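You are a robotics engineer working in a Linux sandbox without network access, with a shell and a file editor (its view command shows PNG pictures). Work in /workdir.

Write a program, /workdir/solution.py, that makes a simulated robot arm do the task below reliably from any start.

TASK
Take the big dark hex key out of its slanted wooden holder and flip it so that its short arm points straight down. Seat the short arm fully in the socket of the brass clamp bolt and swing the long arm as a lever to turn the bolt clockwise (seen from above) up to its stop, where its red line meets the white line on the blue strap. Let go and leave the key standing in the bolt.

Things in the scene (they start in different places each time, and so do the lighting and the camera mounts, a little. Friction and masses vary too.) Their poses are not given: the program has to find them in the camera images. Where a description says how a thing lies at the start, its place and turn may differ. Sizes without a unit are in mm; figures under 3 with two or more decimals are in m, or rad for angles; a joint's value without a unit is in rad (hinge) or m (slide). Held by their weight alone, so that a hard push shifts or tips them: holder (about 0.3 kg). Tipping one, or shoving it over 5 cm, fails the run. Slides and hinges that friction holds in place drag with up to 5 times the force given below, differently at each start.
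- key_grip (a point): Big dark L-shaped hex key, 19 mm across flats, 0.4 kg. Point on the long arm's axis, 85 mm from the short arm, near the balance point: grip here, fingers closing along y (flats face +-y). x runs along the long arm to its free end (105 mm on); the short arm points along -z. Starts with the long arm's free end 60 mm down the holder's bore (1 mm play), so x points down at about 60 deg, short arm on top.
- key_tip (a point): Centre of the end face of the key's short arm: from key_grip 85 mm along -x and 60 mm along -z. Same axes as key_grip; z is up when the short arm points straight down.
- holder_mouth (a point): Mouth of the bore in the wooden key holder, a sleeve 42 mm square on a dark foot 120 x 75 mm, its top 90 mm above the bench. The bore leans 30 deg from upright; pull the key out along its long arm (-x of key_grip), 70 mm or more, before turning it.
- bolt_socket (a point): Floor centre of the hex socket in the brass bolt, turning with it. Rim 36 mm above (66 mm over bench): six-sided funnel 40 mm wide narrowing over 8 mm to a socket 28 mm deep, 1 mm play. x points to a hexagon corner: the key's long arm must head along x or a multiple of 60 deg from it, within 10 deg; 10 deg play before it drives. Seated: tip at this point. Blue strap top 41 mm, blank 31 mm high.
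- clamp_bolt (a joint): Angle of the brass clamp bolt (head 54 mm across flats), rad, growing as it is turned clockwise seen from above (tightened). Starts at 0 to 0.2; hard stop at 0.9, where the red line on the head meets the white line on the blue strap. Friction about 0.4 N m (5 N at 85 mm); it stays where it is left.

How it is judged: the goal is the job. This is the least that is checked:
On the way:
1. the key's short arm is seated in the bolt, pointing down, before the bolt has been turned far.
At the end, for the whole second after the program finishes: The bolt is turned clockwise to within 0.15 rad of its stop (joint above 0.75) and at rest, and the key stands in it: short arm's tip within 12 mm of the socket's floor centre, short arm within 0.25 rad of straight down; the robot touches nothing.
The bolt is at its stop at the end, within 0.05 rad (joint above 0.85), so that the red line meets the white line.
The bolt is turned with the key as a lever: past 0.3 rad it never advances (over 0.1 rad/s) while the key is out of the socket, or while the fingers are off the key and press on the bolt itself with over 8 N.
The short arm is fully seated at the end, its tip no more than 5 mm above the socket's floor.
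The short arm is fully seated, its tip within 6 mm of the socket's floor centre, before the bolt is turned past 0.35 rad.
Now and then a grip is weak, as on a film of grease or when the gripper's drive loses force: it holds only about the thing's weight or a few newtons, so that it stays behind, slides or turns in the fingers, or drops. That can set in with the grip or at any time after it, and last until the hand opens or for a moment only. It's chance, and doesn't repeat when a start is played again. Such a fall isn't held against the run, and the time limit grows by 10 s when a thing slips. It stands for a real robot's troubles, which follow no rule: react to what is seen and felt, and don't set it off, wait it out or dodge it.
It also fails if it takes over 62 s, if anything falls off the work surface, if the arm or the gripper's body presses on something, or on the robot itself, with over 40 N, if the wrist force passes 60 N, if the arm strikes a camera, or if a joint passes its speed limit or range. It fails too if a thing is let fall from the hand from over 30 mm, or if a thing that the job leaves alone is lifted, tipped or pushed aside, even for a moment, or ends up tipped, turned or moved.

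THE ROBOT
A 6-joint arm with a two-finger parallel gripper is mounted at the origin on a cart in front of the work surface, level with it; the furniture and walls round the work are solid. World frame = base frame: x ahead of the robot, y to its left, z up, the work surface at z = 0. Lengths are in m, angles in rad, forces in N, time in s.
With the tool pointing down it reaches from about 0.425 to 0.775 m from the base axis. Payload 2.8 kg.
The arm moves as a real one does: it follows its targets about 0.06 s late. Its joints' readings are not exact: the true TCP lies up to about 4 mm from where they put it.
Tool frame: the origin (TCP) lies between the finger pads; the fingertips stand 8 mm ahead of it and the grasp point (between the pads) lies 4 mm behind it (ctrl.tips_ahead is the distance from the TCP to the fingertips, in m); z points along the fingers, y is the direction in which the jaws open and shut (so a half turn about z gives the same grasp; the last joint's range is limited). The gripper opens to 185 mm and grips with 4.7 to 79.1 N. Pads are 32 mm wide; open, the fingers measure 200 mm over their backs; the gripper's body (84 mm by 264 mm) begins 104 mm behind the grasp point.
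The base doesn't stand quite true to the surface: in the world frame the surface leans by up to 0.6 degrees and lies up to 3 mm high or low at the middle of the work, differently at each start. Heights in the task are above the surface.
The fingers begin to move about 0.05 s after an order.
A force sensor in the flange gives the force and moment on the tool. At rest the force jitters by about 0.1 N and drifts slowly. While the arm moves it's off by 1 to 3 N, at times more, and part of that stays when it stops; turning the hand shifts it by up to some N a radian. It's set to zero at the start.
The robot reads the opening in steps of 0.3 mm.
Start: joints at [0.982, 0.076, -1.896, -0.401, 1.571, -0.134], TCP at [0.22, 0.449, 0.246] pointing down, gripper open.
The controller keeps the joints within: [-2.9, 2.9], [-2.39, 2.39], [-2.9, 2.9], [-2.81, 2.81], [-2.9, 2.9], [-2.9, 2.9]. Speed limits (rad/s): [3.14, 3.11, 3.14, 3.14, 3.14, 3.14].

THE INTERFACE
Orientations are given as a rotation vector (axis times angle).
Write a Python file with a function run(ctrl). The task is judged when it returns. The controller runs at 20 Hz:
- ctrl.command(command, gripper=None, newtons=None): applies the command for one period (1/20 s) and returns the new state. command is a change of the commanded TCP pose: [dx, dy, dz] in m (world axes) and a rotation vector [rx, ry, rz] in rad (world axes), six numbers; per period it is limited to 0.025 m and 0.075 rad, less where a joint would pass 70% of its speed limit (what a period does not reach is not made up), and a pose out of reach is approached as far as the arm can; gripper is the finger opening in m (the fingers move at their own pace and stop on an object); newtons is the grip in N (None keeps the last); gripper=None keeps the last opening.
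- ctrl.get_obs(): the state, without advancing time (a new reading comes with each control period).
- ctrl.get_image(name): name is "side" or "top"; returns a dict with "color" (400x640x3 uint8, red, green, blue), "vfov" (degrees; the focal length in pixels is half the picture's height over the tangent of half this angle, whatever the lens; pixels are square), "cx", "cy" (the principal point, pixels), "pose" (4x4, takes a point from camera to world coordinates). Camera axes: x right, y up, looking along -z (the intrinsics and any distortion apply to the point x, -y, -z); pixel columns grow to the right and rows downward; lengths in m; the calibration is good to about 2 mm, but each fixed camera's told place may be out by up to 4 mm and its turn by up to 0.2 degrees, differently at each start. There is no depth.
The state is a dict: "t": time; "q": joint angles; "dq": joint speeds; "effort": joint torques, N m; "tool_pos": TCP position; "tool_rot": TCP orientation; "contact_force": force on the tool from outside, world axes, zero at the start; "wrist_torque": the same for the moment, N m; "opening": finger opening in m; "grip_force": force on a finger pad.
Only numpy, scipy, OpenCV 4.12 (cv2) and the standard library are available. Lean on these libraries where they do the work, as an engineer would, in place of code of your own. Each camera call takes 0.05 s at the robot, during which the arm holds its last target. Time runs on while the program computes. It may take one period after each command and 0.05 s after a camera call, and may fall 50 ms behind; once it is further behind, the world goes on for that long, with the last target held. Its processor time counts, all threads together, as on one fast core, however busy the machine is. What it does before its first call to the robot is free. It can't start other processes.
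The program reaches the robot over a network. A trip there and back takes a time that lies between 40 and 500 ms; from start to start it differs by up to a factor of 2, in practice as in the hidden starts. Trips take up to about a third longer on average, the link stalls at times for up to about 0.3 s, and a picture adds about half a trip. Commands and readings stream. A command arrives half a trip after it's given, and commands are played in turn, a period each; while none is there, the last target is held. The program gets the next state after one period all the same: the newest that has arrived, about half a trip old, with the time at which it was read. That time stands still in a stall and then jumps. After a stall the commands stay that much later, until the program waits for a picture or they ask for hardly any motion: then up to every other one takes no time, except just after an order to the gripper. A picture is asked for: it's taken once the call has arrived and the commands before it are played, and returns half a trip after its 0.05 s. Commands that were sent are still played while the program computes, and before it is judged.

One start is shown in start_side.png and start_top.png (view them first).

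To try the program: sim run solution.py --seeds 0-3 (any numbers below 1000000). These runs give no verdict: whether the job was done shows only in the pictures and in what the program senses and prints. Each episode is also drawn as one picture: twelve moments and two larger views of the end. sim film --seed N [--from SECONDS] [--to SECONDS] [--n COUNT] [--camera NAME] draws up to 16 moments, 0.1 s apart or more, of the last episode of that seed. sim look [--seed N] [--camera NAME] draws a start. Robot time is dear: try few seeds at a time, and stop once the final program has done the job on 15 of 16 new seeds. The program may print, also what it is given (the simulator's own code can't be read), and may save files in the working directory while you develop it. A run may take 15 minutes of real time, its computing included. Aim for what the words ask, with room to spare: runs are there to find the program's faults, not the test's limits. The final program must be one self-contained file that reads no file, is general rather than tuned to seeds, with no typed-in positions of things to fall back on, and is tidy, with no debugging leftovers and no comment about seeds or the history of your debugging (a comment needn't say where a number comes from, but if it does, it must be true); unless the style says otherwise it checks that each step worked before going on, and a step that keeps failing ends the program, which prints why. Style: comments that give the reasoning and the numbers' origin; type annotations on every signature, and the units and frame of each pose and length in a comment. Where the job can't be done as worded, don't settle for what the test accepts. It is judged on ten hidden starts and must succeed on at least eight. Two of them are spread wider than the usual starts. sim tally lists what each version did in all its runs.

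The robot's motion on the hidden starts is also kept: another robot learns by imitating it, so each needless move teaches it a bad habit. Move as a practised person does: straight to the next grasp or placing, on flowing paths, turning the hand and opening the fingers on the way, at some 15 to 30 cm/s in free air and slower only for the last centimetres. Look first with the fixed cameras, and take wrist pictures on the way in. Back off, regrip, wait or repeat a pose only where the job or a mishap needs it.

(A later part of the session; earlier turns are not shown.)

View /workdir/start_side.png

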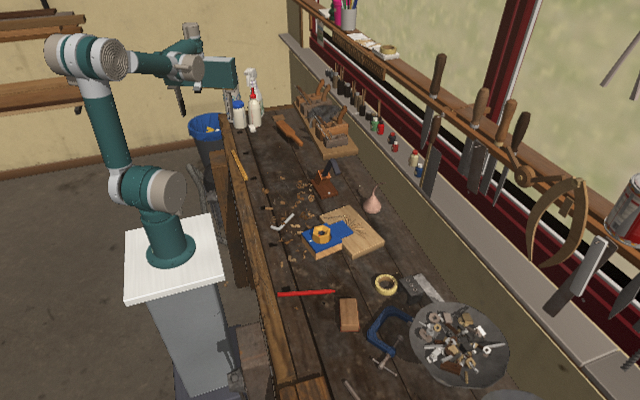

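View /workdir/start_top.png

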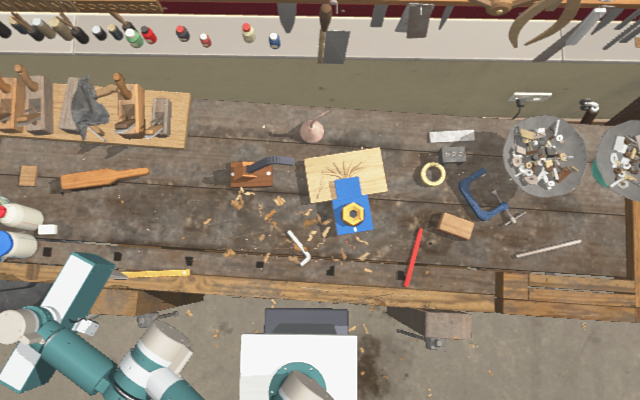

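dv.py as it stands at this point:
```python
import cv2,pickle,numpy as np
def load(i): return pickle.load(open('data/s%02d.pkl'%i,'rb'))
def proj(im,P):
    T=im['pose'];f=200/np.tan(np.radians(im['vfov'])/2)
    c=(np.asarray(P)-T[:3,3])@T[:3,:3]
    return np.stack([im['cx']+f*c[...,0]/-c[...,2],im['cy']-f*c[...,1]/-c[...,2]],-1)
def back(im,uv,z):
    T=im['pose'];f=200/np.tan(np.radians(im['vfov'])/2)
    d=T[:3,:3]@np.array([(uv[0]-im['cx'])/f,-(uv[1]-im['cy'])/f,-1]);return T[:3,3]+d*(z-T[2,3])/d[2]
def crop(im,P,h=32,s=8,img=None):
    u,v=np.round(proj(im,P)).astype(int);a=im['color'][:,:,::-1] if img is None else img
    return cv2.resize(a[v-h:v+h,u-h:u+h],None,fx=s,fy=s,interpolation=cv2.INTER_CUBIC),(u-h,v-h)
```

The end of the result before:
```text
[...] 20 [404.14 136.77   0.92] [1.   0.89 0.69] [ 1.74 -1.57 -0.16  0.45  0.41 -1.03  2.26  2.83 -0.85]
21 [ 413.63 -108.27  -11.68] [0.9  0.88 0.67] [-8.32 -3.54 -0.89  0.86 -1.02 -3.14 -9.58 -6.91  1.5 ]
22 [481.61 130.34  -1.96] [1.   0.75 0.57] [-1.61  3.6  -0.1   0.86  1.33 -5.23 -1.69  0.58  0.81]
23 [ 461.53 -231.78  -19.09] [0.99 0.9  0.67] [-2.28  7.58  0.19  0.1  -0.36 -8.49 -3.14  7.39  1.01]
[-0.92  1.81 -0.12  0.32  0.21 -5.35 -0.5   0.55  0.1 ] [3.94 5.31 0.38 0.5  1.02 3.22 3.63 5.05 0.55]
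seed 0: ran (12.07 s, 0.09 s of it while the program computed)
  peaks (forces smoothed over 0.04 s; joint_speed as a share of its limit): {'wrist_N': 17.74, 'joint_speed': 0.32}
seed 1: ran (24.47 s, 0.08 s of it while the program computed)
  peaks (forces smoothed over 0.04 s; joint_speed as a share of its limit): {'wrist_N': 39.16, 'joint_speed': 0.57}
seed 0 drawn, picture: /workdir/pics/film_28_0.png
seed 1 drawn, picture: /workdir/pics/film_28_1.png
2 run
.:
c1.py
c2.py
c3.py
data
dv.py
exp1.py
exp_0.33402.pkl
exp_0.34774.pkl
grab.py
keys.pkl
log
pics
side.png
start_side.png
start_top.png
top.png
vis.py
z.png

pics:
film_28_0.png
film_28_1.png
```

View /workdir/pics/film_28_1.png

```bash
cd /workdir; cat > sh.py <<'E'
import pickle,sys,numpy as np
from scipy.spatial.transform import Rotation as R
np.set_printoptions(precision=1,suppress=True,linewidth=220,floatmode='fixed')
log,pics=pickle.load(open(sys.argv[1],'rb'));last=None
for i,(tag,T,o) in enumerate(log):
    if i%int(sys.argv[2])==0 or tag!=last or (tag in sys.argv[3:]):
        print(i,tag,'%.2f'%o['t'],T[:3,3]*1e3,(o['tool_pos']-T[:3,3])*1e3,np.degrees((R.from_rotvec(o['tool_rot'])*R.from_matrix(T[:3,:3]).inv()).as_rotvec()),'F',o['contact_force'],'M',np.round(o['wrist_torque'],2).tolist(),'%.1f %.0f'%(o['opening']*1e3,o['grip_force']),o['q'] if tag!=last else '')
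    last=tag
E
python3 sh.py exp_0.34774.pkl 4 close; python3 sh.py exp_0.33402.pkl 4 in | tail -42
python3 - <<'E'
from dv import *
r=[]
for f,P in(('exp_0.34774.pkl',(.47,.17,.1)),('exp_0.33402.pkl',(.45,-.12,.1))):
    log,pics=pickle.load(open(f,'rb'))
    for d in pics[1:]: r+=[crop(d[c],P,60,4)[0] for c in('top','side')]
r+=[r[0]*0]*(-len(r)%4)
cv2.imwrite('z.png',cv2.vconcat([cv2.hconcat(r[i:i+4]) for i in range(0,len(r),4)]))
E
```

View /workdir/z.png

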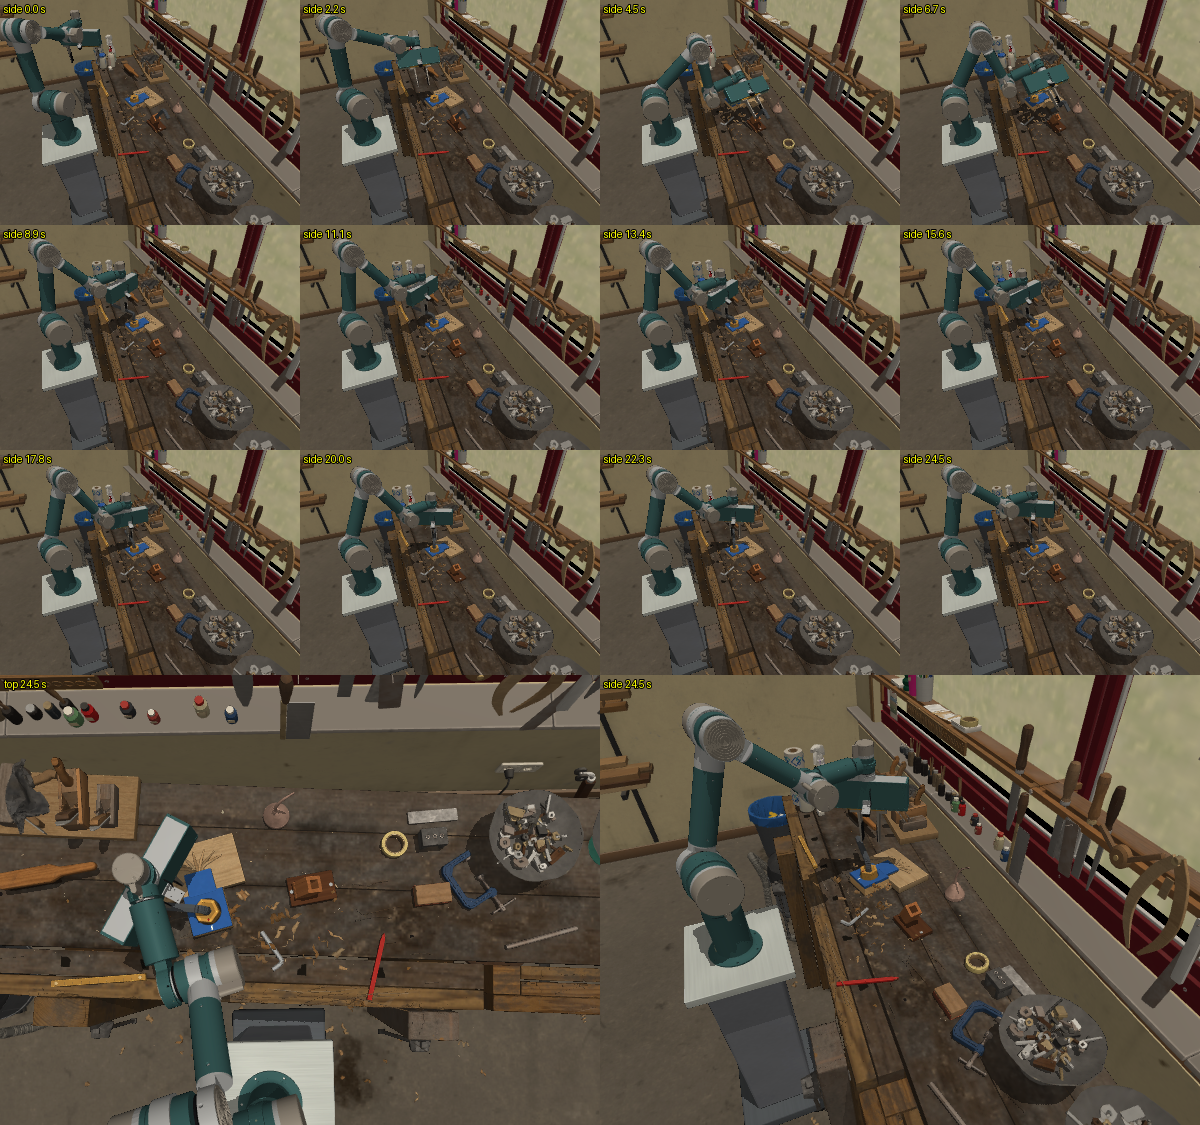

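```text
0 app 0.42 [219.5 448.6 245.7] [-0.1  0.2  0.0] [ 0.0 -0.0 -0.0] F [ 0.3  0.3 -0.2] M [0.01, 0.0, 0.01] 184.5 0 [ 1.0  0.1 -1.9 -0.4  1.6 -0.1]
4 app 0.62 [227.5 434.5 243.2] [-7.7 13.3  2.6] [ 1.3 -0.6 -0.7] F [-0.4  0.8 -0.1] M [0.04, 0.02, -0.0] 167.3 0 
8 app 0.81 [250.0 395.0 236.4] [-19.7  30.9   4.2] [ 3.0 -1.2 -1.8] F [-0.5  1.3  0.6] M [0.12, 0.02, 0.01] 131.7 0 
12 app 0.99 [274.5 351.9 229.0] [-21.7  35.8   5.7] [ 3.6 -1.3 -2.3] F [0.8 1.0 0.6] M [0.17, -0.07, 0.01] 97.3 0 
16 app 1.22 [299.2 308.9 221.6] [-18.3  30.4   5.7] [ 3.2 -1.0 -2.0] F [0.7 2.3 0.2] M [0.3, -0.12, 0.01] 61.7 0 
20 app 1.42 [323.8 265.8 214.3] [-18.6  31.7   7.6] [ 3.6 -1.1 -2.1] F [2.0 2.9 0.6] M [0.42, -0.13, 0.01] 60.2 0 
24 app 1.62 [348.6 222.7 207.0] [-18.6  33.1   8.3] [ 3.7 -1.0 -2.1] F [-0.1  5.5 -0.9] M [0.53, -0.12, 0.01] 59.9 0 
28 app 1.82 [373.4 179.7 199.8] [-17.2  33.9  10.2] [ 3.8 -1.0 -2.1] F [1.9 5.3 2.2] M [0.64, -0.15, 0.02] 59.9 0 
32 app 2.01 [398.3 136.7 192.6] [-18.9  35.2  10.0] [ 4.0 -0.7 -2.2] F [1.8 4.3 0.1] M [0.76, -0.12, 0.02] 59.9 0 
36 app 2.21 [423.2  93.7 185.5] [-18.7  35.3  10.0] [ 4.0 -0.5 -2.2] F [3.1 7.2 0.0] M [0.88, -0.1, 0.01] 59.9 0 
40 app 2.41 [448.2  50.7 178.4] [-18.4  35.4  10.1] [ 4.0 -0.4 -2.2] F [1.8 5.2 1.6] M [0.99, -0.04, 0.02] 59.9 0 
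44 app 2.59 [473.3   7.8 171.4] [-20.2  39.0  10.8] [ 4.4 -0.2 -2.4] F [1.7 8.1 0.6] M [1.08, -0.01, 0.01] 59.9 0 
48 app 2.81 [498.4 -35.0 164.4] [-17.6  35.4  10.5] [ 4.0 -0.1 -2.2] F [1.2 6.8 2.2] M [1.17, 0.05, 0.01] 59.9 0 
52 app 3.02 [521.6 -75.6 157.1] [-14.4  31.4  10.8] [ 3.4 -0.0 -1.8] F [1.7 7.6 0.1] M [1.24, 0.1, 0.02] 59.9 0 
56 app 3.22 [ 531.7 -100.0  148.2] [-4.6 17.8  9.7] [ 1.1 -0.0 -0.5] F [ 2.5  8.2 -0.8] M [1.31, 0.16, 0.04] 59.9 0 
60 app 3.42 [ 534.5 -115.7  138.3] [-0.5 12.6  9.3] [ 0.2 -0.1  0.0] F [2.4 8.9 1.0] M [1.33, 0.19, 0.03] 59.9 0 
64 app 3.62 [ 537.3 -131.3  128.4] [-0.9 12.3 11.0] [ 0.0 -0.2  0.1] F [ 1.9  8.2 -0.6] M [1.31, 0.18, 0.03] 59.9 0 
68 app 3.80 [ 539.5 -144.1  120.3] [-2.5 10.7  8.7] [-0.0  0.2  0.0] F [2.1 8.5 0.3] M [1.33, 0.19, 0.01] 59.9 0 
72 app 4.02 [ 540.0 -146.9  118.5] [-0.9  1.6  2.2] [ 0.0  0.2 -0.0] F [ 0.9  8.3 -0.3] M [1.34, 0.19, 0.02] 59.9 0 
73 pre 4.06 [ 540.0 -146.9  118.5] [-0.6  0.8  1.6] [ 0.0  0.2 -0.0] F [ 1.5  8.6 -0.0] M [1.33, 0.19, 0.01] 59.9 0 [ 0.0  0.9 -2.2 -1.7  0.6 -1.8]
76 pre 4.22 [ 540.0 -146.9  118.5] [0.1 0.4 1.6] [0.1 0.0 0.0] F [1.1 8.3 0.0] M [1.32, 0.19, 0.03] 59.9 0 
79 close 4.37 [ 540.0 -146.9  118.5] [0.3 0.5 1.6] [ 0.1 -0.0  0.0] F [1.1 8.4 0.3] M [1.32, 0.19, 0.02] 59.9 0 [ 0.0  0.9 -2.2 -1.8  0.6 -1.8]
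80 close 4.42 [ 540.0 -146.9  118.5] [0.3 0.5 1.4] [ 0.1 -0.0  0.0] F [1.1 8.3 0.2] M [1.32, 0.2, 0.02] 59.9 0 
81 close 4.47 [ 540.0 -146.9  118.5] [0.3 0.5 1.2] [ 0.1 -0.0  0.0] F [ 0.9  8.5 -0.3] M [1.32, 0.2, 0.01] 59.9 0 
82 close 4.52 [ 540.0 -146.9  118.5] [0.3 0.5 1.0] [0.1 0.0 0.0] F [ 1.2  8.3 -0.1] M [1.32, 0.2, 0.01] 55.0 0 
83 close 4.56 [ 540.0 -146.9  118.5] [0.3 0.5 0.9] [0.1 0.0 0.0] F [ 1.0  8.4 -0.1] M [1.32, 0.2, 0.01] 48.5 0 
84 close 4.59 [ 540.0 -146.9  118.5] [0.3 0.5 0.9] [0.1 0.0 0.0] F [ 0.9  8.3 -0.3] M [1.32, 0.2, 0.01] 42.7 0 
85 close 4.65 [ 540.0 -146.9  118.5] [0.3 0.5 0.9] [0.1 0.0 0.0] F [0.9 7.9 0.1] M [1.32, 0.19, 0.01] 31.9 0 
86 close 4.72 [ 540.0 -146.9  118.5] [0.4 0.6 0.9] [ 0.1 -0.0  0.0] F [2.8 9.5 0.8] M [1.13, -0.11, 0.44] 19.6 1 
87 close 4.77 [ 540.0 -146.9  118.5] [0.4 0.5 1.0] [ 0.1 -0.0  0.0] F [0.7 9.1 0.6] M [1.24, 0.33, -0.05] 18.7 70 
88 close 4.82 [ 540.0 -146.9  118.5] [0.4 0.5 1.0] [ 0.1 -0.0  0.0] F [0.6 9.0 0.6] M [1.21, 0.33, -0.08] 18.7 70 
89 close 4.87 [ 540.0 -146.9  118.5] [0.4 0.5 1.0] [ 0.1 -0.0  0.0] F [0.7 8.6 0.8] M [1.21, 0.34, -0.08] 18.7 70 
90 close 4.91 [ 540.0 -146.9  118.5] [0.4 0.5 0.9] [ 0.1 -0.0  0.0] F [0.3 8.8 0.8] M [1.22, 0.34, -0.09] 18.7 70 
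91 close 4.97 [ 540.0 -146.9  118.5] [0.4 0.5 1.0] [ 0.1 -0.0  0.0] F [0.3 8.7 0.6] M [1.22, 0.34, -0.09] 18.7 70 
92 close 5.01 [ 540.0 -146.9  118.5] [0.4 0.5 1.0] [ 0.1 -0.0  0.0] F [0.2 8.9 0.7] M [1.21, 0.34, -0.09] 18.7 70 
93 close 5.07 [ 540.0 -146.9  118.5] [0.4 0.5 1.0] [ 0.1 -0.0  0.0] F [0.4 8.4 0.9] M [1.21, 0.33, -0.09] 18.7 70 
94 close 5.12 [ 540.0 -146.9  118.5] [0.4 0.5 1.0] [ 0.1 -0.0  0.0] F [0.6 8.7 1.0] M [1.21, 0.33, -0.09] 18.7 70 
95 close 5.17 [ 540.0 -146.9  118.5] [0.4 0.5 0.9] [ 0.1 -0.0  0.0] F [0.3 8.8 0.6] M [1.22, 0.34, -0.08] 18.7 70 
96 close 5.22 [ 540.0 -146.9  118.5] [0.4 0.5 1.0] [ 0.1 -0.0  0.0] F [0.3 8.7 0.9] M [1.21, 0.33, -0.08] 18.7 70 
97 close 5.27 [ 540.0 -146.9  118.5] [0.4 0.5 1.0] [ 0.1 -0.0  0.0] F [0.3 8.9 0.9] M [1.21, 0.33, -0.09] 18.7 70 
98 close 5.31 [ 540.0 -146.9  118.5] [0.4 0.5 1.0] [ 0.1 -0.0  0.0] F [0.3 8.7 0.9] M [1.22, 0.34, -0.08] 18.7 70 
99 pull 5.37 [ 540.0 -147.0  118.6] [0.4 0.6 0.9] [ 0.1 -0.0  0.0] F [0.5 8.8 1.1] M [1.21, 0.34, -0.09] 18.7 70 [ 0.0  0.9 -2.2 -1.8  0.6 -1.8]
100 pull 5.42 [ 540.1 -147.2  119.0] [0.3 0.8 0.5] [ 0.1 -0.0  0.0] F [0.6 8.8 0.8] M [1.21, 0.34, -0.08] 18.7 70 
104 pull 5.61 [ 540.9 -152.2  127.2] [-0.7  5.0 -7.7] [0.1 0.1 0.0] F [ 1.5 10.7  2.0] M [1.25, 0.02, 0.18] 18.7 70 
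108 pull 5.81 [ 542.7 -162.0  143.1] [ -1.7   8.2 -14.4] [0.2 0.2 0.0] F [ 0.8  7.8 -5.2] M [2.14, 0.32, 0.02] 18.7 70 
112 pull 5.99 [ 544.4 -172.1  159.5] [ -1.4   8.7 -13.4] [ 0.1 -0.0 -0.0] F [-0.2  7.1 -4.3] M [2.1, 0.33, 0.02] 18.7 70 
116 pull 6.22 [ 546.1 -181.9  175.7] [ -1.0   7.3 -10.9] [ 0.1 -0.0 -0.0] F [ 1.0  9.3 -3.3] M [2.15, 0.34, 0.0] 18.7 70 
120 pull 6.40 [ 542.9 -173.2  185.8] [ 3.5 -9.5 -6.7] [-2.0 -0.4 -0.9] F [ 1.0  8.0 -3.5] M [2.02, 0.34, -0.02] 18.7 70 
124 pull 6.62 [ 530.7 -130.5  184.6] [ 11.8 -36.9   3.4] [-4.6 -1.2 -2.4] F [ 1.6  6.6 -4.8] M [1.9, 0.33, 0.01] 18.7 70 
128 pull 6.82 [517.1 -83.0 181.9] [ 12.4 -38.1   5.4] [-4.8 -1.6 -2.4] F [ 1.0  7.8 -6.4] M [1.84, 0.44, -0.01] 18.7 70 
132 pull 7.02 [503.4 -35.5 179.2] [ 12.9 -37.7   5.9] [-4.7 -1.9 -2.4] F [ 1.1  6.3 -3.9] M [1.6, 0.46, -0.02] 18.7 70 
136 pull 7.22 [489.6  12.1 176.7] [ 12.6 -37.6   5.5] [-4.6 -2.1 -2.4] F [ 2.1  7.1 -4.2] M [1.34, 0.41, 0.0] 18.7 70 
140 pull 7.41 [475.7  59.7 174.2] [ 10.8 -40.0   3.1] [-4.8 -2.1 -2.4] F [ 0.6  4.7 -2.9] M [1.11, 0.45, -0.04] 18.7 70 
144 pull 7.62 [461.7 107.4 171.9] [ 10.8 -38.0   3.1] [-4.5 -2.3 -2.3] F [ 0.6  5.3 -4.6] M [0.82, 0.37, -0.04] 18.7 70 
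148 pull 7.82 [447.6 155.0 169.6] [ 11.1 -38.0   3.0] [-4.3 -2.6 -2.4] F [ 0.1  6.0 -0.9] M [0.52, 0.28, -0.05] 18.7 70 
152 pull 8.02 [434.5 198.7 166.1] [ 10.3 -34.2   4.5] [-3.7 -2.5 -2.3] F [ 1.3  7.0 -2.7] M [0.27, 0.18, -0.06] 18.7 70 
156 pull 8.22 [429.9 214.2 151.9] [  5.4 -10.6  17.1] [-0.8 -1.3 -0.8] F [ 3.5  8.0 -3.1] M [0.28, -0.1, -0.06] 18.7 70 
160 pull 8.42 [429.8 214.5 135.6] [ 3.8 -0.8 16.4] [ 0.1 -0.4 -0.2] F [ 2.8  6.1 -2.6] M [0.05, -0.01, -0.06] 18.7 70 
164 pull 8.62 [429.8 214.5 132.0] [ 2.0 -1.1  3.9] [ 0.1 -0.0 -0.2] F [ 2.4  6.3 -5.0] M [0.01, -0.01, -0.07] 18.7 70 
165 hover 8.67 [429.8 214.5 132.0] [ 1.6 -0.9  2.3] [ 0.1 -0.0 -0.2] F [ 1.8  5.9 -4.6] M [0.0, -0.0, -0.07] 18.7 70 [ 0.3  0.2 -2.2 -0.9  1.6 -1.9]
168 hover 8.82 [429.8 214.5 132.0] [ 1.3 -0.0  1.8] [ 0.1 -0.1 -0.1] F [ 2.3  5.4 -3.4] M [0.01, -0.01, -0.08] 18.7 70 
172 hover 9.32 [429.8 214.5 132.0] [0.3 0.4 0.9] [0.1 0.0 0.0] F [ 2.3  5.8 -3.6] M [0.02, -0.01, -0.07] 18.7 70 
176 hover 9.54 [429.8 214.5 132.0] [0.3 0.4 0.8] [0.1 0.0 0.0] F [ 2.6  5.8 -3.8] M [0.01, -0.0, -0.07] 18.7 70 
177 ins 9.59 [429.8 214.5 131.4] [0.3 0.4 1.4] [0.1 0.0 0.0] F [ 2.5  5.7 -3.7] M [0.0, -0.0, -0.07] 18.7 70 [ 0.3  0.2 -2.2 -0.9  1.6 -1.9]
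180 ins 9.74 [429.8 214.5 129.6] [0.5 0.5 2.8] [0.1 0.0 0.0] F [ 2.7  5.7 -2.7] M [0.02, -0.01, -0.06] 18.7 70 
184 ins 9.94 [429.8 214.5 127.2] [0.2 0.4 2.3] [0.1 0.1 0.0] F [ 1.9  5.7 -4.1] M [0.0, 0.0, -0.06] 18.7 70 
188 ins 10.14 [429.8 214.5 124.8] [0.2 0.4 2.4] [0.1 0.1 0.0] F [ 2.8  5.2 -3.3] M [0.0, -0.01, -0.07] 18.7 70 
192 ins 10.34 [429.8 214.5 122.4] [0.3 0.4 2.4] [0.1 0.1 0.0] F [ 2.9  5.4 -3.6] M [0.01, -0.0, -0.06] 18.7 70 
196 ins 10.54 [429.8 214.5 120.0] [0.3 0.4 2.4] [0.1 0.1 0.0] F [ 2.4  5.8 -3.9] M [0.01, -0.01, -0.07] 18.7 70 
200 ins 10.73 [429.8 214.5 117.6] [0.2 0.4 2.5] [0.1 0.1 0.0] F [ 2.5  5.5 -3.9] M [0.0, 0.01, -0.07] 18.7 70 
204 ins 10.94 [429.8 214.5 115.2] [0.3 0.4 2.5] [0.1 0.0 0.0] F [ 2.7  6.1 -3.3] M [0.01, -0.01, -0.07] 18.7 70 
208 ins 11.14 [429.8 214.5 112.8] [0.3 0.4 2.5] [0.1 0.1 0.0] F [ 2.7  5.9 -4.2] M [0.0, -0.01, -0.07] 18.7 70 
212 ins 11.33 [429.8 214.5 110.4] [0.3 0.4 2.6] [0.1 0.1 0.0] F [ 2.4  5.9 -3.7] M [0.01, -0.01, -0.06] 18.7 70 
216 ins 11.54 [429.8 214.5 108.0] [0.4 0.4 2.6] [0.1 0.0 0.0] F [ 2.9  4.7 -3.3] M [-0.23, -0.22, -0.07] 18.7 70 
220 ins 11.74 [429.8 214.5 105.6] [0.4 0.4 2.6] [0.1 0.0 0.0] F [ 3.9  4.3 -3.5] M [-0.33, -0.32, -0.06] 18.7 70 
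224 ins 11.93 [429.8 214.5 103.2] [0.4 0.4 2.7] [0.1 0.0 0.0] F [ 3.9  3.9 -3.2] M [-0.39, -0.39, -0.05] 18.7 70 
228 ins 12.13 [429.8 214.5 100.8] [0.4 0.4 2.7] [0.1 0.0 0.0] F [ 3.8  4.0 -3.4] M [-0.44, -0.45, -0.05] 18.7 70 
232 ins 12.32 [429.8 214.5  98.4] [0.3 0.4 2.8] [0.1 0.0 0.0] F [ 4.4  3.9 -3.1] M [-0.46, -0.5, -0.04] 18.7 70 
236 ins 12.54 [429.8 214.5  96.0] [0.3 0.4 2.6] [0.1 0.0 0.0] F [ 3.8  4.2 -2.6] M [-0.49, -0.54, -0.03] 18.7 70 
240 ins 12.74 [429.8 214.5  93.6] [0.3 0.4 2.6] [0.1 0.0 0.0] F [ 3.7  3.8 -2.2] M [-0.5, -0.55, -0.03] 18.7 70 
244 ins 12.94 [429.8 214.5  91.2] [0.3 0.3 2.5] [0.1 0.0 0.0] F [ 4.7  4.3 -2.9] M [-0.51, -0.59, -0.03] 18.7 70 
248 ins 13.13 [429.8 214.5  88.8] [0.3 0.4 2.6] [ 0.1  0.0 -0.0] F [ 4.5  4.0 -2.4] M [-0.52, -0.61, -0.03] 18.7 70 
252 ins 13.34 [429.8 214.5  86.4] [0.3 0.3 2.5] [ 0.1  0.0 -0.0] F [ 5.0  4.1 -3.0] M [-0.54, -0.62, -0.02] 18.7 70 
256 ins 13.54 [429.8 214.5  84.0] [0.3 0.3 2.5] [ 0.1  0.0 -0.0] F [ 4.7  4.1 -2.8] M [-0.53, -0.63, -0.02] 18.7 70 
260 ins 13.73 [429.8 214.5  81.6] [0.5 0.5 2.9] [ 0.1  0.0 -0.0] F [1.0 5.2 4.0] M [-0.72, 0.1, -0.2] 18.7 70 
262 in 13.83 [429.8 214.5  81.0] [1.1 0.7 3.0] [ 0.2 -0.1 -0.0] F [-4.6  5.3 13.3] M [-1.16, 1.51, -0.57] 18.7 70 [ 0.3  0.4 -2.3 -1.1  1.6 -1.9]
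264 in 13.94 [429.8 214.5  81.0] [1.0 1.2 2.3] [ 0.3 -0.1 -0.1] F [-7.6  7.0 15.7] M [-0.85, 2.07, -0.66] 18.7 70 
268 in 14.14 [429.8 214.5  81.0] [1.0 1.3 2.0] [ 0.3 -0.1 -0.1] F [-7.0  5.7 15.5] M [-1.14, 1.87, -0.67] 18.7 70 
272 turn 14.69 [429.8 214.5  82.0] [1.0 1.3 1.0] [ 0.3 -0.1 -0.1] F [-6.7  5.6 15.2] M [-1.14, 1.87, -0.68] 18.7 70 [ 0.3  0.4 -2.3 -1.1  1.6 -1.9]
276 turn 14.88 [432.4 216.2  82.0] [-1.4 -0.3  1.2] [ 0.3 -0.1  1.6] F [ 3.0  6.0 10.7] M [-0.82, -0.78, 0.02] 18.7 70 
280 turn 15.09 [435.0 217.8  82.0] [-1.7 -0.5  1.4] [ 0.3 -0.2  1.5] F [3.0 4.4 7.1] M [-0.68, -0.58, 0.01] 18.7 70 
284 turn 15.29 [437.7 219.3  82.0] [-1.9 -0.6  1.5] [ 0.3 -0.2  1.7] F [3.4 5.6 5.1] M [-0.54, -0.8, 0.13] 18.7 70 
288 turn 15.49 [440.4 220.7  82.0] [-1.8 -0.5  1.5] [ 0.3 -0.2  1.7] F [4.4 4.6 5.6] M [-0.5, -0.88, 0.2] 18.7 70 
292 turn 15.69 [443.2 222.0  82.0] [-1.9 -0.4  1.5] [ 0.3 -0.2  1.8] F [3.8 4.6 5.6] M [-0.58, -0.65, 0.25] 18.7 70 
296 turn 15.89 [446.0 223.2  82.0] [-2.1 -0.4  1.5] [ 0.3 -0.2  2.0] F [2.4 3.1 7.4] M [-0.88, -0.29, 0.67] 18.7 70 
300 turn 16.09 [448.9 224.3  82.0] [-2.2 -0.4  1.5] [ 0.3 -0.2  2.0] F [2.1 1.2 8.3] M [-1.1, -0.24, 0.97] 18.7 70 
304 turn 16.29 [451.8 225.2  82.0] [-2.2 -0.3  1.5] [ 0.3 -0.2  2.0] F [3.3 2.4 8.4] M [-1.09, -0.36, 1.02] 18.7 70 
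308 turn 16.49 [454.8 226.1  82.0] [-2.2 -0.1  1.5] [ 0.3 -0.2  2.1] F [3.8 0.6 7.3] M [-1.4, -0.62, 1.09] 18.7 70 
312 turn 16.69 [457.8 226.8  82.0] [-2.3 -0.0  1.5] [ 0.2 -0.3  2.1] F [ 5.5 -0.9  7.0] M [-1.59, -0.86, 1.16] 18.7 70 
316 turn 16.89 [460.8 227.4  82.0] [-2.3  0.1  1.5] [ 0.2 -0.3  2.1] F [ 6.8 -1.9  5.6] M [-1.83, -1.14, 1.25] 18.7 70 
320 turn 17.09 [463.9 227.8  82.0] [-2.4  0.3  1.4] [ 0.1 -0.3  2.2] F [ 7.5 -3.8  4.3] M [-2.16, -1.47, 1.36] 18.7 70 
324 turn 17.27 [466.9 228.2  82.0] [-2.8  0.4  1.3] [ 0.0 -0.3  2.5] F [ 8.6 -6.0  3.7] M [-2.54, -1.81, 1.46] 18.7 70 
328 turn 17.49 [470.0 228.4  82.0] [-2.6  0.6  1.3] [ 0.0 -0.3  2.3] F [ 9.9 -6.5  3.0] M [-2.62, -1.95, 1.53] 18.7 70 
332 turn 17.69 [473.1 228.5  82.0] [-2.9  0.7  1.3] [ 0.0 -0.3  2.6] F [ 9.2 -5.4  3.1] M [-2.6, -1.88, 1.56] 18.7 70 
336 turn 17.89 [476.2 228.5  82.0] [-2.9  0.8  1.3] [ 0.0 -0.3  2.6] F [10.3 -5.8  3.1] M [-2.59, -2.1, 1.64] 18.7 70 
340 turn 18.08 [479.2 228.4  82.0] [-3.0  0.9  1.3] [ 0.0 -0.3  2.7] F [10.3 -6.5  2.2] M [-2.58, -2.16, 1.7] 18.7 70 
344 turn 18.29 [482.3 228.1  82.0] [-2.9  1.1  1.3] [ 0.0 -0.4  2.6] F [10.5 -6.8  1.7] M [-2.57, -2.24, 1.74] 18.7 70 
348 turn 18.48 [485.4 227.7  82.0] [-2.9  1.2  1.4] [ 0.0 -0.4  2.7] F [ 9.8 -6.9  2.1] M [-2.55, -2.31, 1.79] 18.7 70 
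352 turn 18.68 [488.4 227.2  82.0] [-2.9  1.4  1.4] [ 0.0 -0.4  2.7] F [10.9 -7.4  1.9] M [-2.54, -2.38, 1.82] 18.7 70 
356 turn 18.89 [491.4 226.6  82.0] [-2.7  1.5  1.4] [ 0.0 -0.4  2.7] F [10.2 -7.5  2.0] M [-2.54, -2.45, 1.88] 18.7 70 
360 turn 19.09 [494.4 225.8  82.0] [-2.6  1.6  1.4] [ 0.0 -0.4  2.7] F [10.8 -7.7  0.9] M [-2.54, -2.5, 1.91] 18.7 70 
364 turn 19.29 [497.4 224.9  82.0] [-2.6  1.8  1.4] [ 0.0 -0.4  2.7] F [11.6 -7.3  0.2] M [-2.53, -2.57, 1.95] 18.7 70 
368 turn 19.49 [500.3 224.0  82.0] [-2.5  1.9  1.4] [ 0.0 -0.4  2.7] F [10.9 -7.6  1.2] M [-2.43, -2.61, 1.99] 18.7 70 
372 turn 19.69 [503.2 222.9  82.0] [-2.8  2.3  1.3] [ 0.0 -0.4  2.8] F [ 4.8 -7.1  5.3] M [-2.24, -1.31, 2.47] 18.7 71 
376 turn 19.89 [506.0 221.6  82.0] [-4.1  3.3  0.9] [ 0.0 -0.3  2.9] F [-4.0 -4.3 10.7] M [-1.7, 1.06, 2.79] 19.3 72 
380 turn 20.09 [508.8 220.3  82.0] [-5.6  4.3  0.3] [ 0.1 -0.1  3.1] F [-14.8  -4.7  17.7] M [-2.0, 3.63, 3.06] 19.6 74 
383 end 20.23 [510.1 219.6  82.0] [-6.2  4.8 -0.1] [0.1 0.0 2.7] F [-22.0  -4.2  23.1] M [-2.14, 5.42, 3.18] 20.3 75 [ 0.3  0.5 -2.0 -1.0  1.6 -0.8]
384 end 20.29 [510.1 219.6  82.0] [-5.9  4.7 -0.3] [0.1 0.1 2.0] F [-25.9  -4.8  24.5] M [-2.15, 6.4, 2.95] 20.6 74 
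388 end 20.49 [510.1 219.6  82.0] [-5.3  4.6 -0.6] [0.1 0.2 1.1] F [-27.5  -5.1  26.8] M [-2.38, 6.85, 3.33] 20.9 76 
392 end 20.69 [510.1 219.6  82.0] [-5.3  4.6 -0.6] [0.1 0.2 1.1] F [-27.6  -5.4  26.5] M [-2.39, 6.84, 3.33] 20.9 76 
393 open 21.04 [510.1 219.6  82.0] [-5.3  4.6 -0.6] [0.1 0.2 1.1] F [-27.9  -5.3  26.8] M [-2.4, 6.84, 3.34] 20.9 76 [ 0.3  0.5 -2.0 -1.0  1.6 -0.8]
396 open 21.21 [510.1 219.6  82.0] [-5.9  4.3 -1.7] [0.2 0.4 0.5] F [-12.3  -3.2   7.4] M [-0.75, 3.19, 0.3] 28.6 6 
400 open 21.41 [510.1 219.6  82.0] [-3.4  3.0 -1.1] [0.2 0.2 0.3] F [-2.1 -0.3 -1.2] M [-0.13, 0.44, 0.06] 49.4 1 
404 open 21.61 [510.1 219.6  82.0] [-1.0  1.8  0.1] [0.2 0.0 0.1] F [-3.3  0.8 -1.0] M [0.14, 0.67, 0.07] 50.0 1 
408 up 21.81 [510.1 219.6  82.1] [-0.1  1.3  0.5] [ 0.2 -0.1  0.1] F [-3.9  2.1 -1.3] M [0.43, 0.88, 0.07] 50.0 2 [ 0.3  0.5 -2.0 -1.0  1.6 -0.8]
412 up 22.01 [510.1 219.6  91.9] [-0.3  1.1 -9.5] [0.2 0.1 0.0] F [-2.1  4.5 -0.7] M [0.97, 0.52, 0.0] 50.0 2 
416 up 22.21 [510.1 219.6 119.4] [ -1.1  -0.8 -23.2] [-0.1  0.3 -0.0] F [-1.1  0.7 -3.0] M [0.08, 0.43, 0.03] 50.0 1 
420 up 22.41 [510.1 219.6 139.6] [  1.3  -0.6 -11.9] [-0.0 -0.1 -0.1] F [-0.0 -0.4 -0.3] M [-0.01, -0.0, 0.01] 50.0 0 
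424 up 22.61 [510.1 219.6 142.0] [ 1.8 -0.5  0.9] [ 0.0 -0.3 -0.1] F [0.2 0.5 0.8] M [-0.0, 0.01, 0.01] 50.0 0 
428 up 22.80 [510.1 219.6 142.0] [ 1.0 -0.7  0.7] [-0.0 -0.1 -0.1] F [ 0.0  0.7 -0.3] M [-0.0, 0.01, 0.0] 50.0 0 
68 close 3.77 [516.1 225.5 118.5] [0.4 0.3 0.8] [0.1 0.1 0.0] F [-6.2 -5.8 -6.2] M [0.93, 0.65, -0.28] 18.7 69 
72 close 3.96 [516.1 225.5 118.5] [0.4 0.3 0.8] [0.1 0.1 0.0] F [-6.0 -6.0 -6.0] M [0.94, 0.64, -0.27] 18.7 69 
76 pull 4.17 [516.2 225.4 118.6] [0.3 0.3 0.7] [0.1 0.1 0.0] F [-6.4 -5.9 -6.2] M [0.93, 0.64, -0.27] 18.7 69 [ 0.7  0.7 -1.7 -0.4  0.6 -1.1]
80 pull 4.37 [517.5 222.4 124.0] [-0.9  3.3 -4.6] [0.1 0.1 0.0] F [-6.7 -3.5 -7.1] M [1.38, 0.71, -0.19] 18.7 69 
84 pull 4.57 [521.2 213.7 139.0] [ -3.8   6.4 -14.3] [-0.0  0.4 -0.0] F [ -5.3  -5.7 -14.0] M [2.11, 1.01, -0.22] 18.7 69 
88 pull 4.77 [525.2 204.4 155.4] [ -2.2   6.9 -10.7] [ 0.2 -0.0 -0.0] F [ -6.5  -7.4 -11.9] M [1.95, 0.99, -0.21] 18.7 69 
92 pull 4.97 [529.3 195.0 171.7] [ -2.3   6.8 -10.2] [ 0.2 -0.0 -0.0] F [ -5.4  -5.7 -11.3] M [2.01, 0.96, -0.18] 18.7 69 
96 pull 5.17 [529.6 179.2 184.4] [ 1.0 12.9 -6.9] [-1.5 -0.6  0.5] F [ -6.1  -6.6 -12.2] M [2.02, 0.91, -0.11] 18.7 69 
100 pull 5.38 [516.8 141.0 183.9] [10.3 28.3  2.5] [-5.7 -2.1  1.7] F [ -5.1  -2.6 -10.7] M [1.99, 0.81, -0.02] 18.7 69 
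104 pull 5.57 [500.3  96.7 180.0] [11.1 30.9  3.4] [-6.9 -2.1  1.9] F [-6.6 -5.1 -9.1] M [1.67, 0.73, -0.13] 18.7 69 
108 pull 5.78 [483.9  52.6 176.2] [10.0 28.3  3.0] [-6.6 -1.6  1.8] F [-5.5 -3.9 -8.7] M [1.36, 0.55, -0.1] 18.7 69 
112 pull 5.97 [467.5   8.6 172.6] [ 9.5 28.1  2.6] [-6.6 -1.3  1.8] F [-4.9 -2.3 -6.6] M [0.99, 0.41, -0.08] 18.7 69 
116 pull 6.17 [451.3 -35.1 169.2] [11.1 29.7  3.8] [-7.1 -1.4  1.9] F [-6.0 -1.5 -4.8] M [0.57, 0.21, -0.02] 18.7 69 
120 pull 6.37 [440.4 -64.6 160.6] [ 5.7 16.3  8.4] [-4.4 -0.7  1.0] F [-6.0 -2.4 -4.7] M [0.03, 0.22, -0.02] 18.7 69 
124 pull 6.57 [439.0 -68.2 142.5] [ 0.2 -2.4 17.5] [-0.6 -0.3 -0.2] F [-6.6 -3.1 -3.6] M [-0.23, 0.23, 0.0] 18.7 69 
128 pull 6.78 [439.0 -68.2 132.5] [-1.8 -1.7  6.4] [-0.1  0.2 -0.1] F [-5.8 -0.8 -5.4] M [-0.02, 0.2, 0.0] 18.7 69 
131 hover 6.92 [439.0 -68.2 132.0] [-1.3 -1.3  1.3] [-0.0  0.2 -0.1] F [-6.1 -0.2 -4.3] M [-0.02, 0.2, 0.01] 18.7 69 [-0.3  0.2 -2.3 -0.9  1.6 -2.0]
132 hover 6.97 [439.0 -68.2 132.0] [-0.8 -1.3  1.1] [-0.0  0.1 -0.1] F [-5.7 -0.5 -4.2] M [-0.05, 0.18, 0.01] 18.7 69 
136 hover 7.17 [439.0 -68.2 132.0] [-0.1 -0.6  1.3] [ 0.0 -0.0 -0.1] F [-5.6 -0.1 -3.6] M [-0.03, 0.2, 0.0] 18.7 69 
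140 hover 7.65 [439.0 -68.2 132.0] [-0.0  0.5  0.6] [0.1 0.0 0.0] F [-5.1 -0.7 -4.4] M [-0.06, 0.18, 0.01] 18.7 69 
143 ins 7.79 [439.0 -68.2 131.4] [-0.0  0.5  1.2] [0.1 0.0 0.0] F [-5.0 -0.5 -4.8] M [-0.04, 0.18, 0.01] 18.7 69 [-0.3  0.2 -2.3 -0.9  1.6 -2.0]
144 ins 7.84 [439.0 -68.2 130.8] [0.0 0.5 1.8] [0.1 0.0 0.0] F [-5.2 -0.5 -4.6] M [-0.04, 0.22, 0.0] 18.7 69 
148 ins 8.05 [439.0 -68.2 128.4] [1.3 0.1 3.0] [ 0.1 -0.1  0.0] F [-5.0  0.1 -4.6] M [-0.05, 0.17, 0.0] 18.7 69 
152 ins 8.25 [439.0 -68.2 126.0] [0.5 0.3 2.2] [ 0.1 -0.0  0.0] F [-5.4 -0.9 -3.8] M [-0.06, 0.21, 0.01] 18.7 69 
156 ins 8.45 [439.0 -68.2 123.6] [0.4 0.4 2.2] [ 0.1 -0.0  0.0] F [-5.7 -0.4 -3.5] M [-0.05, 0.21, 0.0] 18.7 69 
160 ins 8.64 [439.0 -68.2 121.2] [0.3 0.4 2.3] [ 0.1 -0.0  0.0] F [-5.6 -1.0 -4.2] M [-0.04, 0.2, 0.01] 18.7 69 
164 ins 8.85 [439.0 -68.2 118.8] [0.3 0.4 2.1] [0.1 0.0 0.0] F [-5.5 -0.1 -4.4] M [-0.05, 0.19, 0.01] 18.7 69 
168 ins 9.05 [439.0 -68.2 116.4] [0.3 0.4 2.2] [ 0.1 -0.0  0.0] F [-6.0 -1.1 -4.1] M [-0.06, 0.2, 0.01] 18.7 69 
172 ins 9.25 [439.0 -68.2 114.0] [0.3 0.4 2.2] [0.1 0.0 0.0] F [-5.6 -0.6 -3.7] M [-0.05, 0.2, 0.0] 18.7 69 
176 ins 9.45 [439.0 -68.2 111.6] [0.3 0.4 2.2] [0.1 0.0 0.0] F [-5.4 -0.4 -4.0] M [-0.05, 0.2, 0.02] 18.7 69 
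180 ins 9.64 [439.0 -68.2 109.2] [0.2 0.4 2.6] [0.1 0.0 0.0] F [-4.9 -1.1 -3.9] M [-0.05, 0.2, 0.01] 18.7 69 
184 ins 9.85 [439.0 -68.2 106.8] [0.3 0.4 2.7] [ 0.1 -0.0 -0.0] F [-7.2 -0.5 -0.2] M [-0.27, 0.73, -0.15] 18.7 69 
188 in 10.05 [439.0 -68.2 105.0] [0.5 0.3 2.4] [ 0.1 -0.1 -0.1] F [-14.5   2.8   8.8] M [-0.13, 2.5, -0.61] 18.7 70 [-0.3  0.2 -2.4 -1.0  1.6 -2.0]
189 in 10.10 [439.0 -68.2 105.0] [0.6 0.3 2.0] [ 0.1 -0.1 -0.1] F [-14.0   3.5  11.7] M [0.03, 2.49, -0.6] 18.7 70 
190 in 10.15 [439.0 -68.2 105.0] [0.7 0.3 1.7] [ 0.1 -0.1 -0.1] F [-16.4   7.1  15.1] M [0.52, 3.1, -0.73] 18.7 70 
191 in 10.20 [439.0 -68.2 105.0] [0.7 0.2 1.5] [ 0.1 -0.1 -0.1] F [-15.3   5.3  13.7] M [0.22, 2.77, -0.65] 18.7 70 
192 in 10.25 [439.0 -68.2 105.0] [0.7 0.2 1.5] [ 0.1 -0.1 -0.1] F [-15.7   4.8  13.6] M [0.12, 2.82, -0.68] 18.7 70 
193 in 10.30 [439.0 -68.2 105.0] [0.7 0.2 1.5] [ 0.1 -0.1 -0.1] F [-15.4   4.6  13.5] M [0.11, 2.83, -0.68] 18.7 70 
194 in 10.35 [439.0 -68.2 105.0] [0.7 0.2 1.5] [ 0.1 -0.1 -0.1] F [-15.4   4.6  13.3] M [0.1, 2.83, -0.68] 18.7 70 
195 in 10.40 [439.0 -68.2 105.0] [0.7 0.2 1.5] [ 0.1 -0.1 -0.1] F [-15.5   4.8  13.3] M [0.11, 2.84, -0.68] 18.7 70 
196 in 10.45 [439.0 -68.2 105.0] [0.7 0.2 1.5] [ 0.1 -0.1 -0.1] F [-15.5   4.8  13.2] M [0.11, 2.84, -0.68] 18.7 70 
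197 in 10.50 [439.0 -68.2 105.0] [0.7 0.2 1.5] [ 0.1 -0.1 -0.1] F [-15.4   4.9  13.5] M [0.1, 2.83, -0.67] 18.7 70
```

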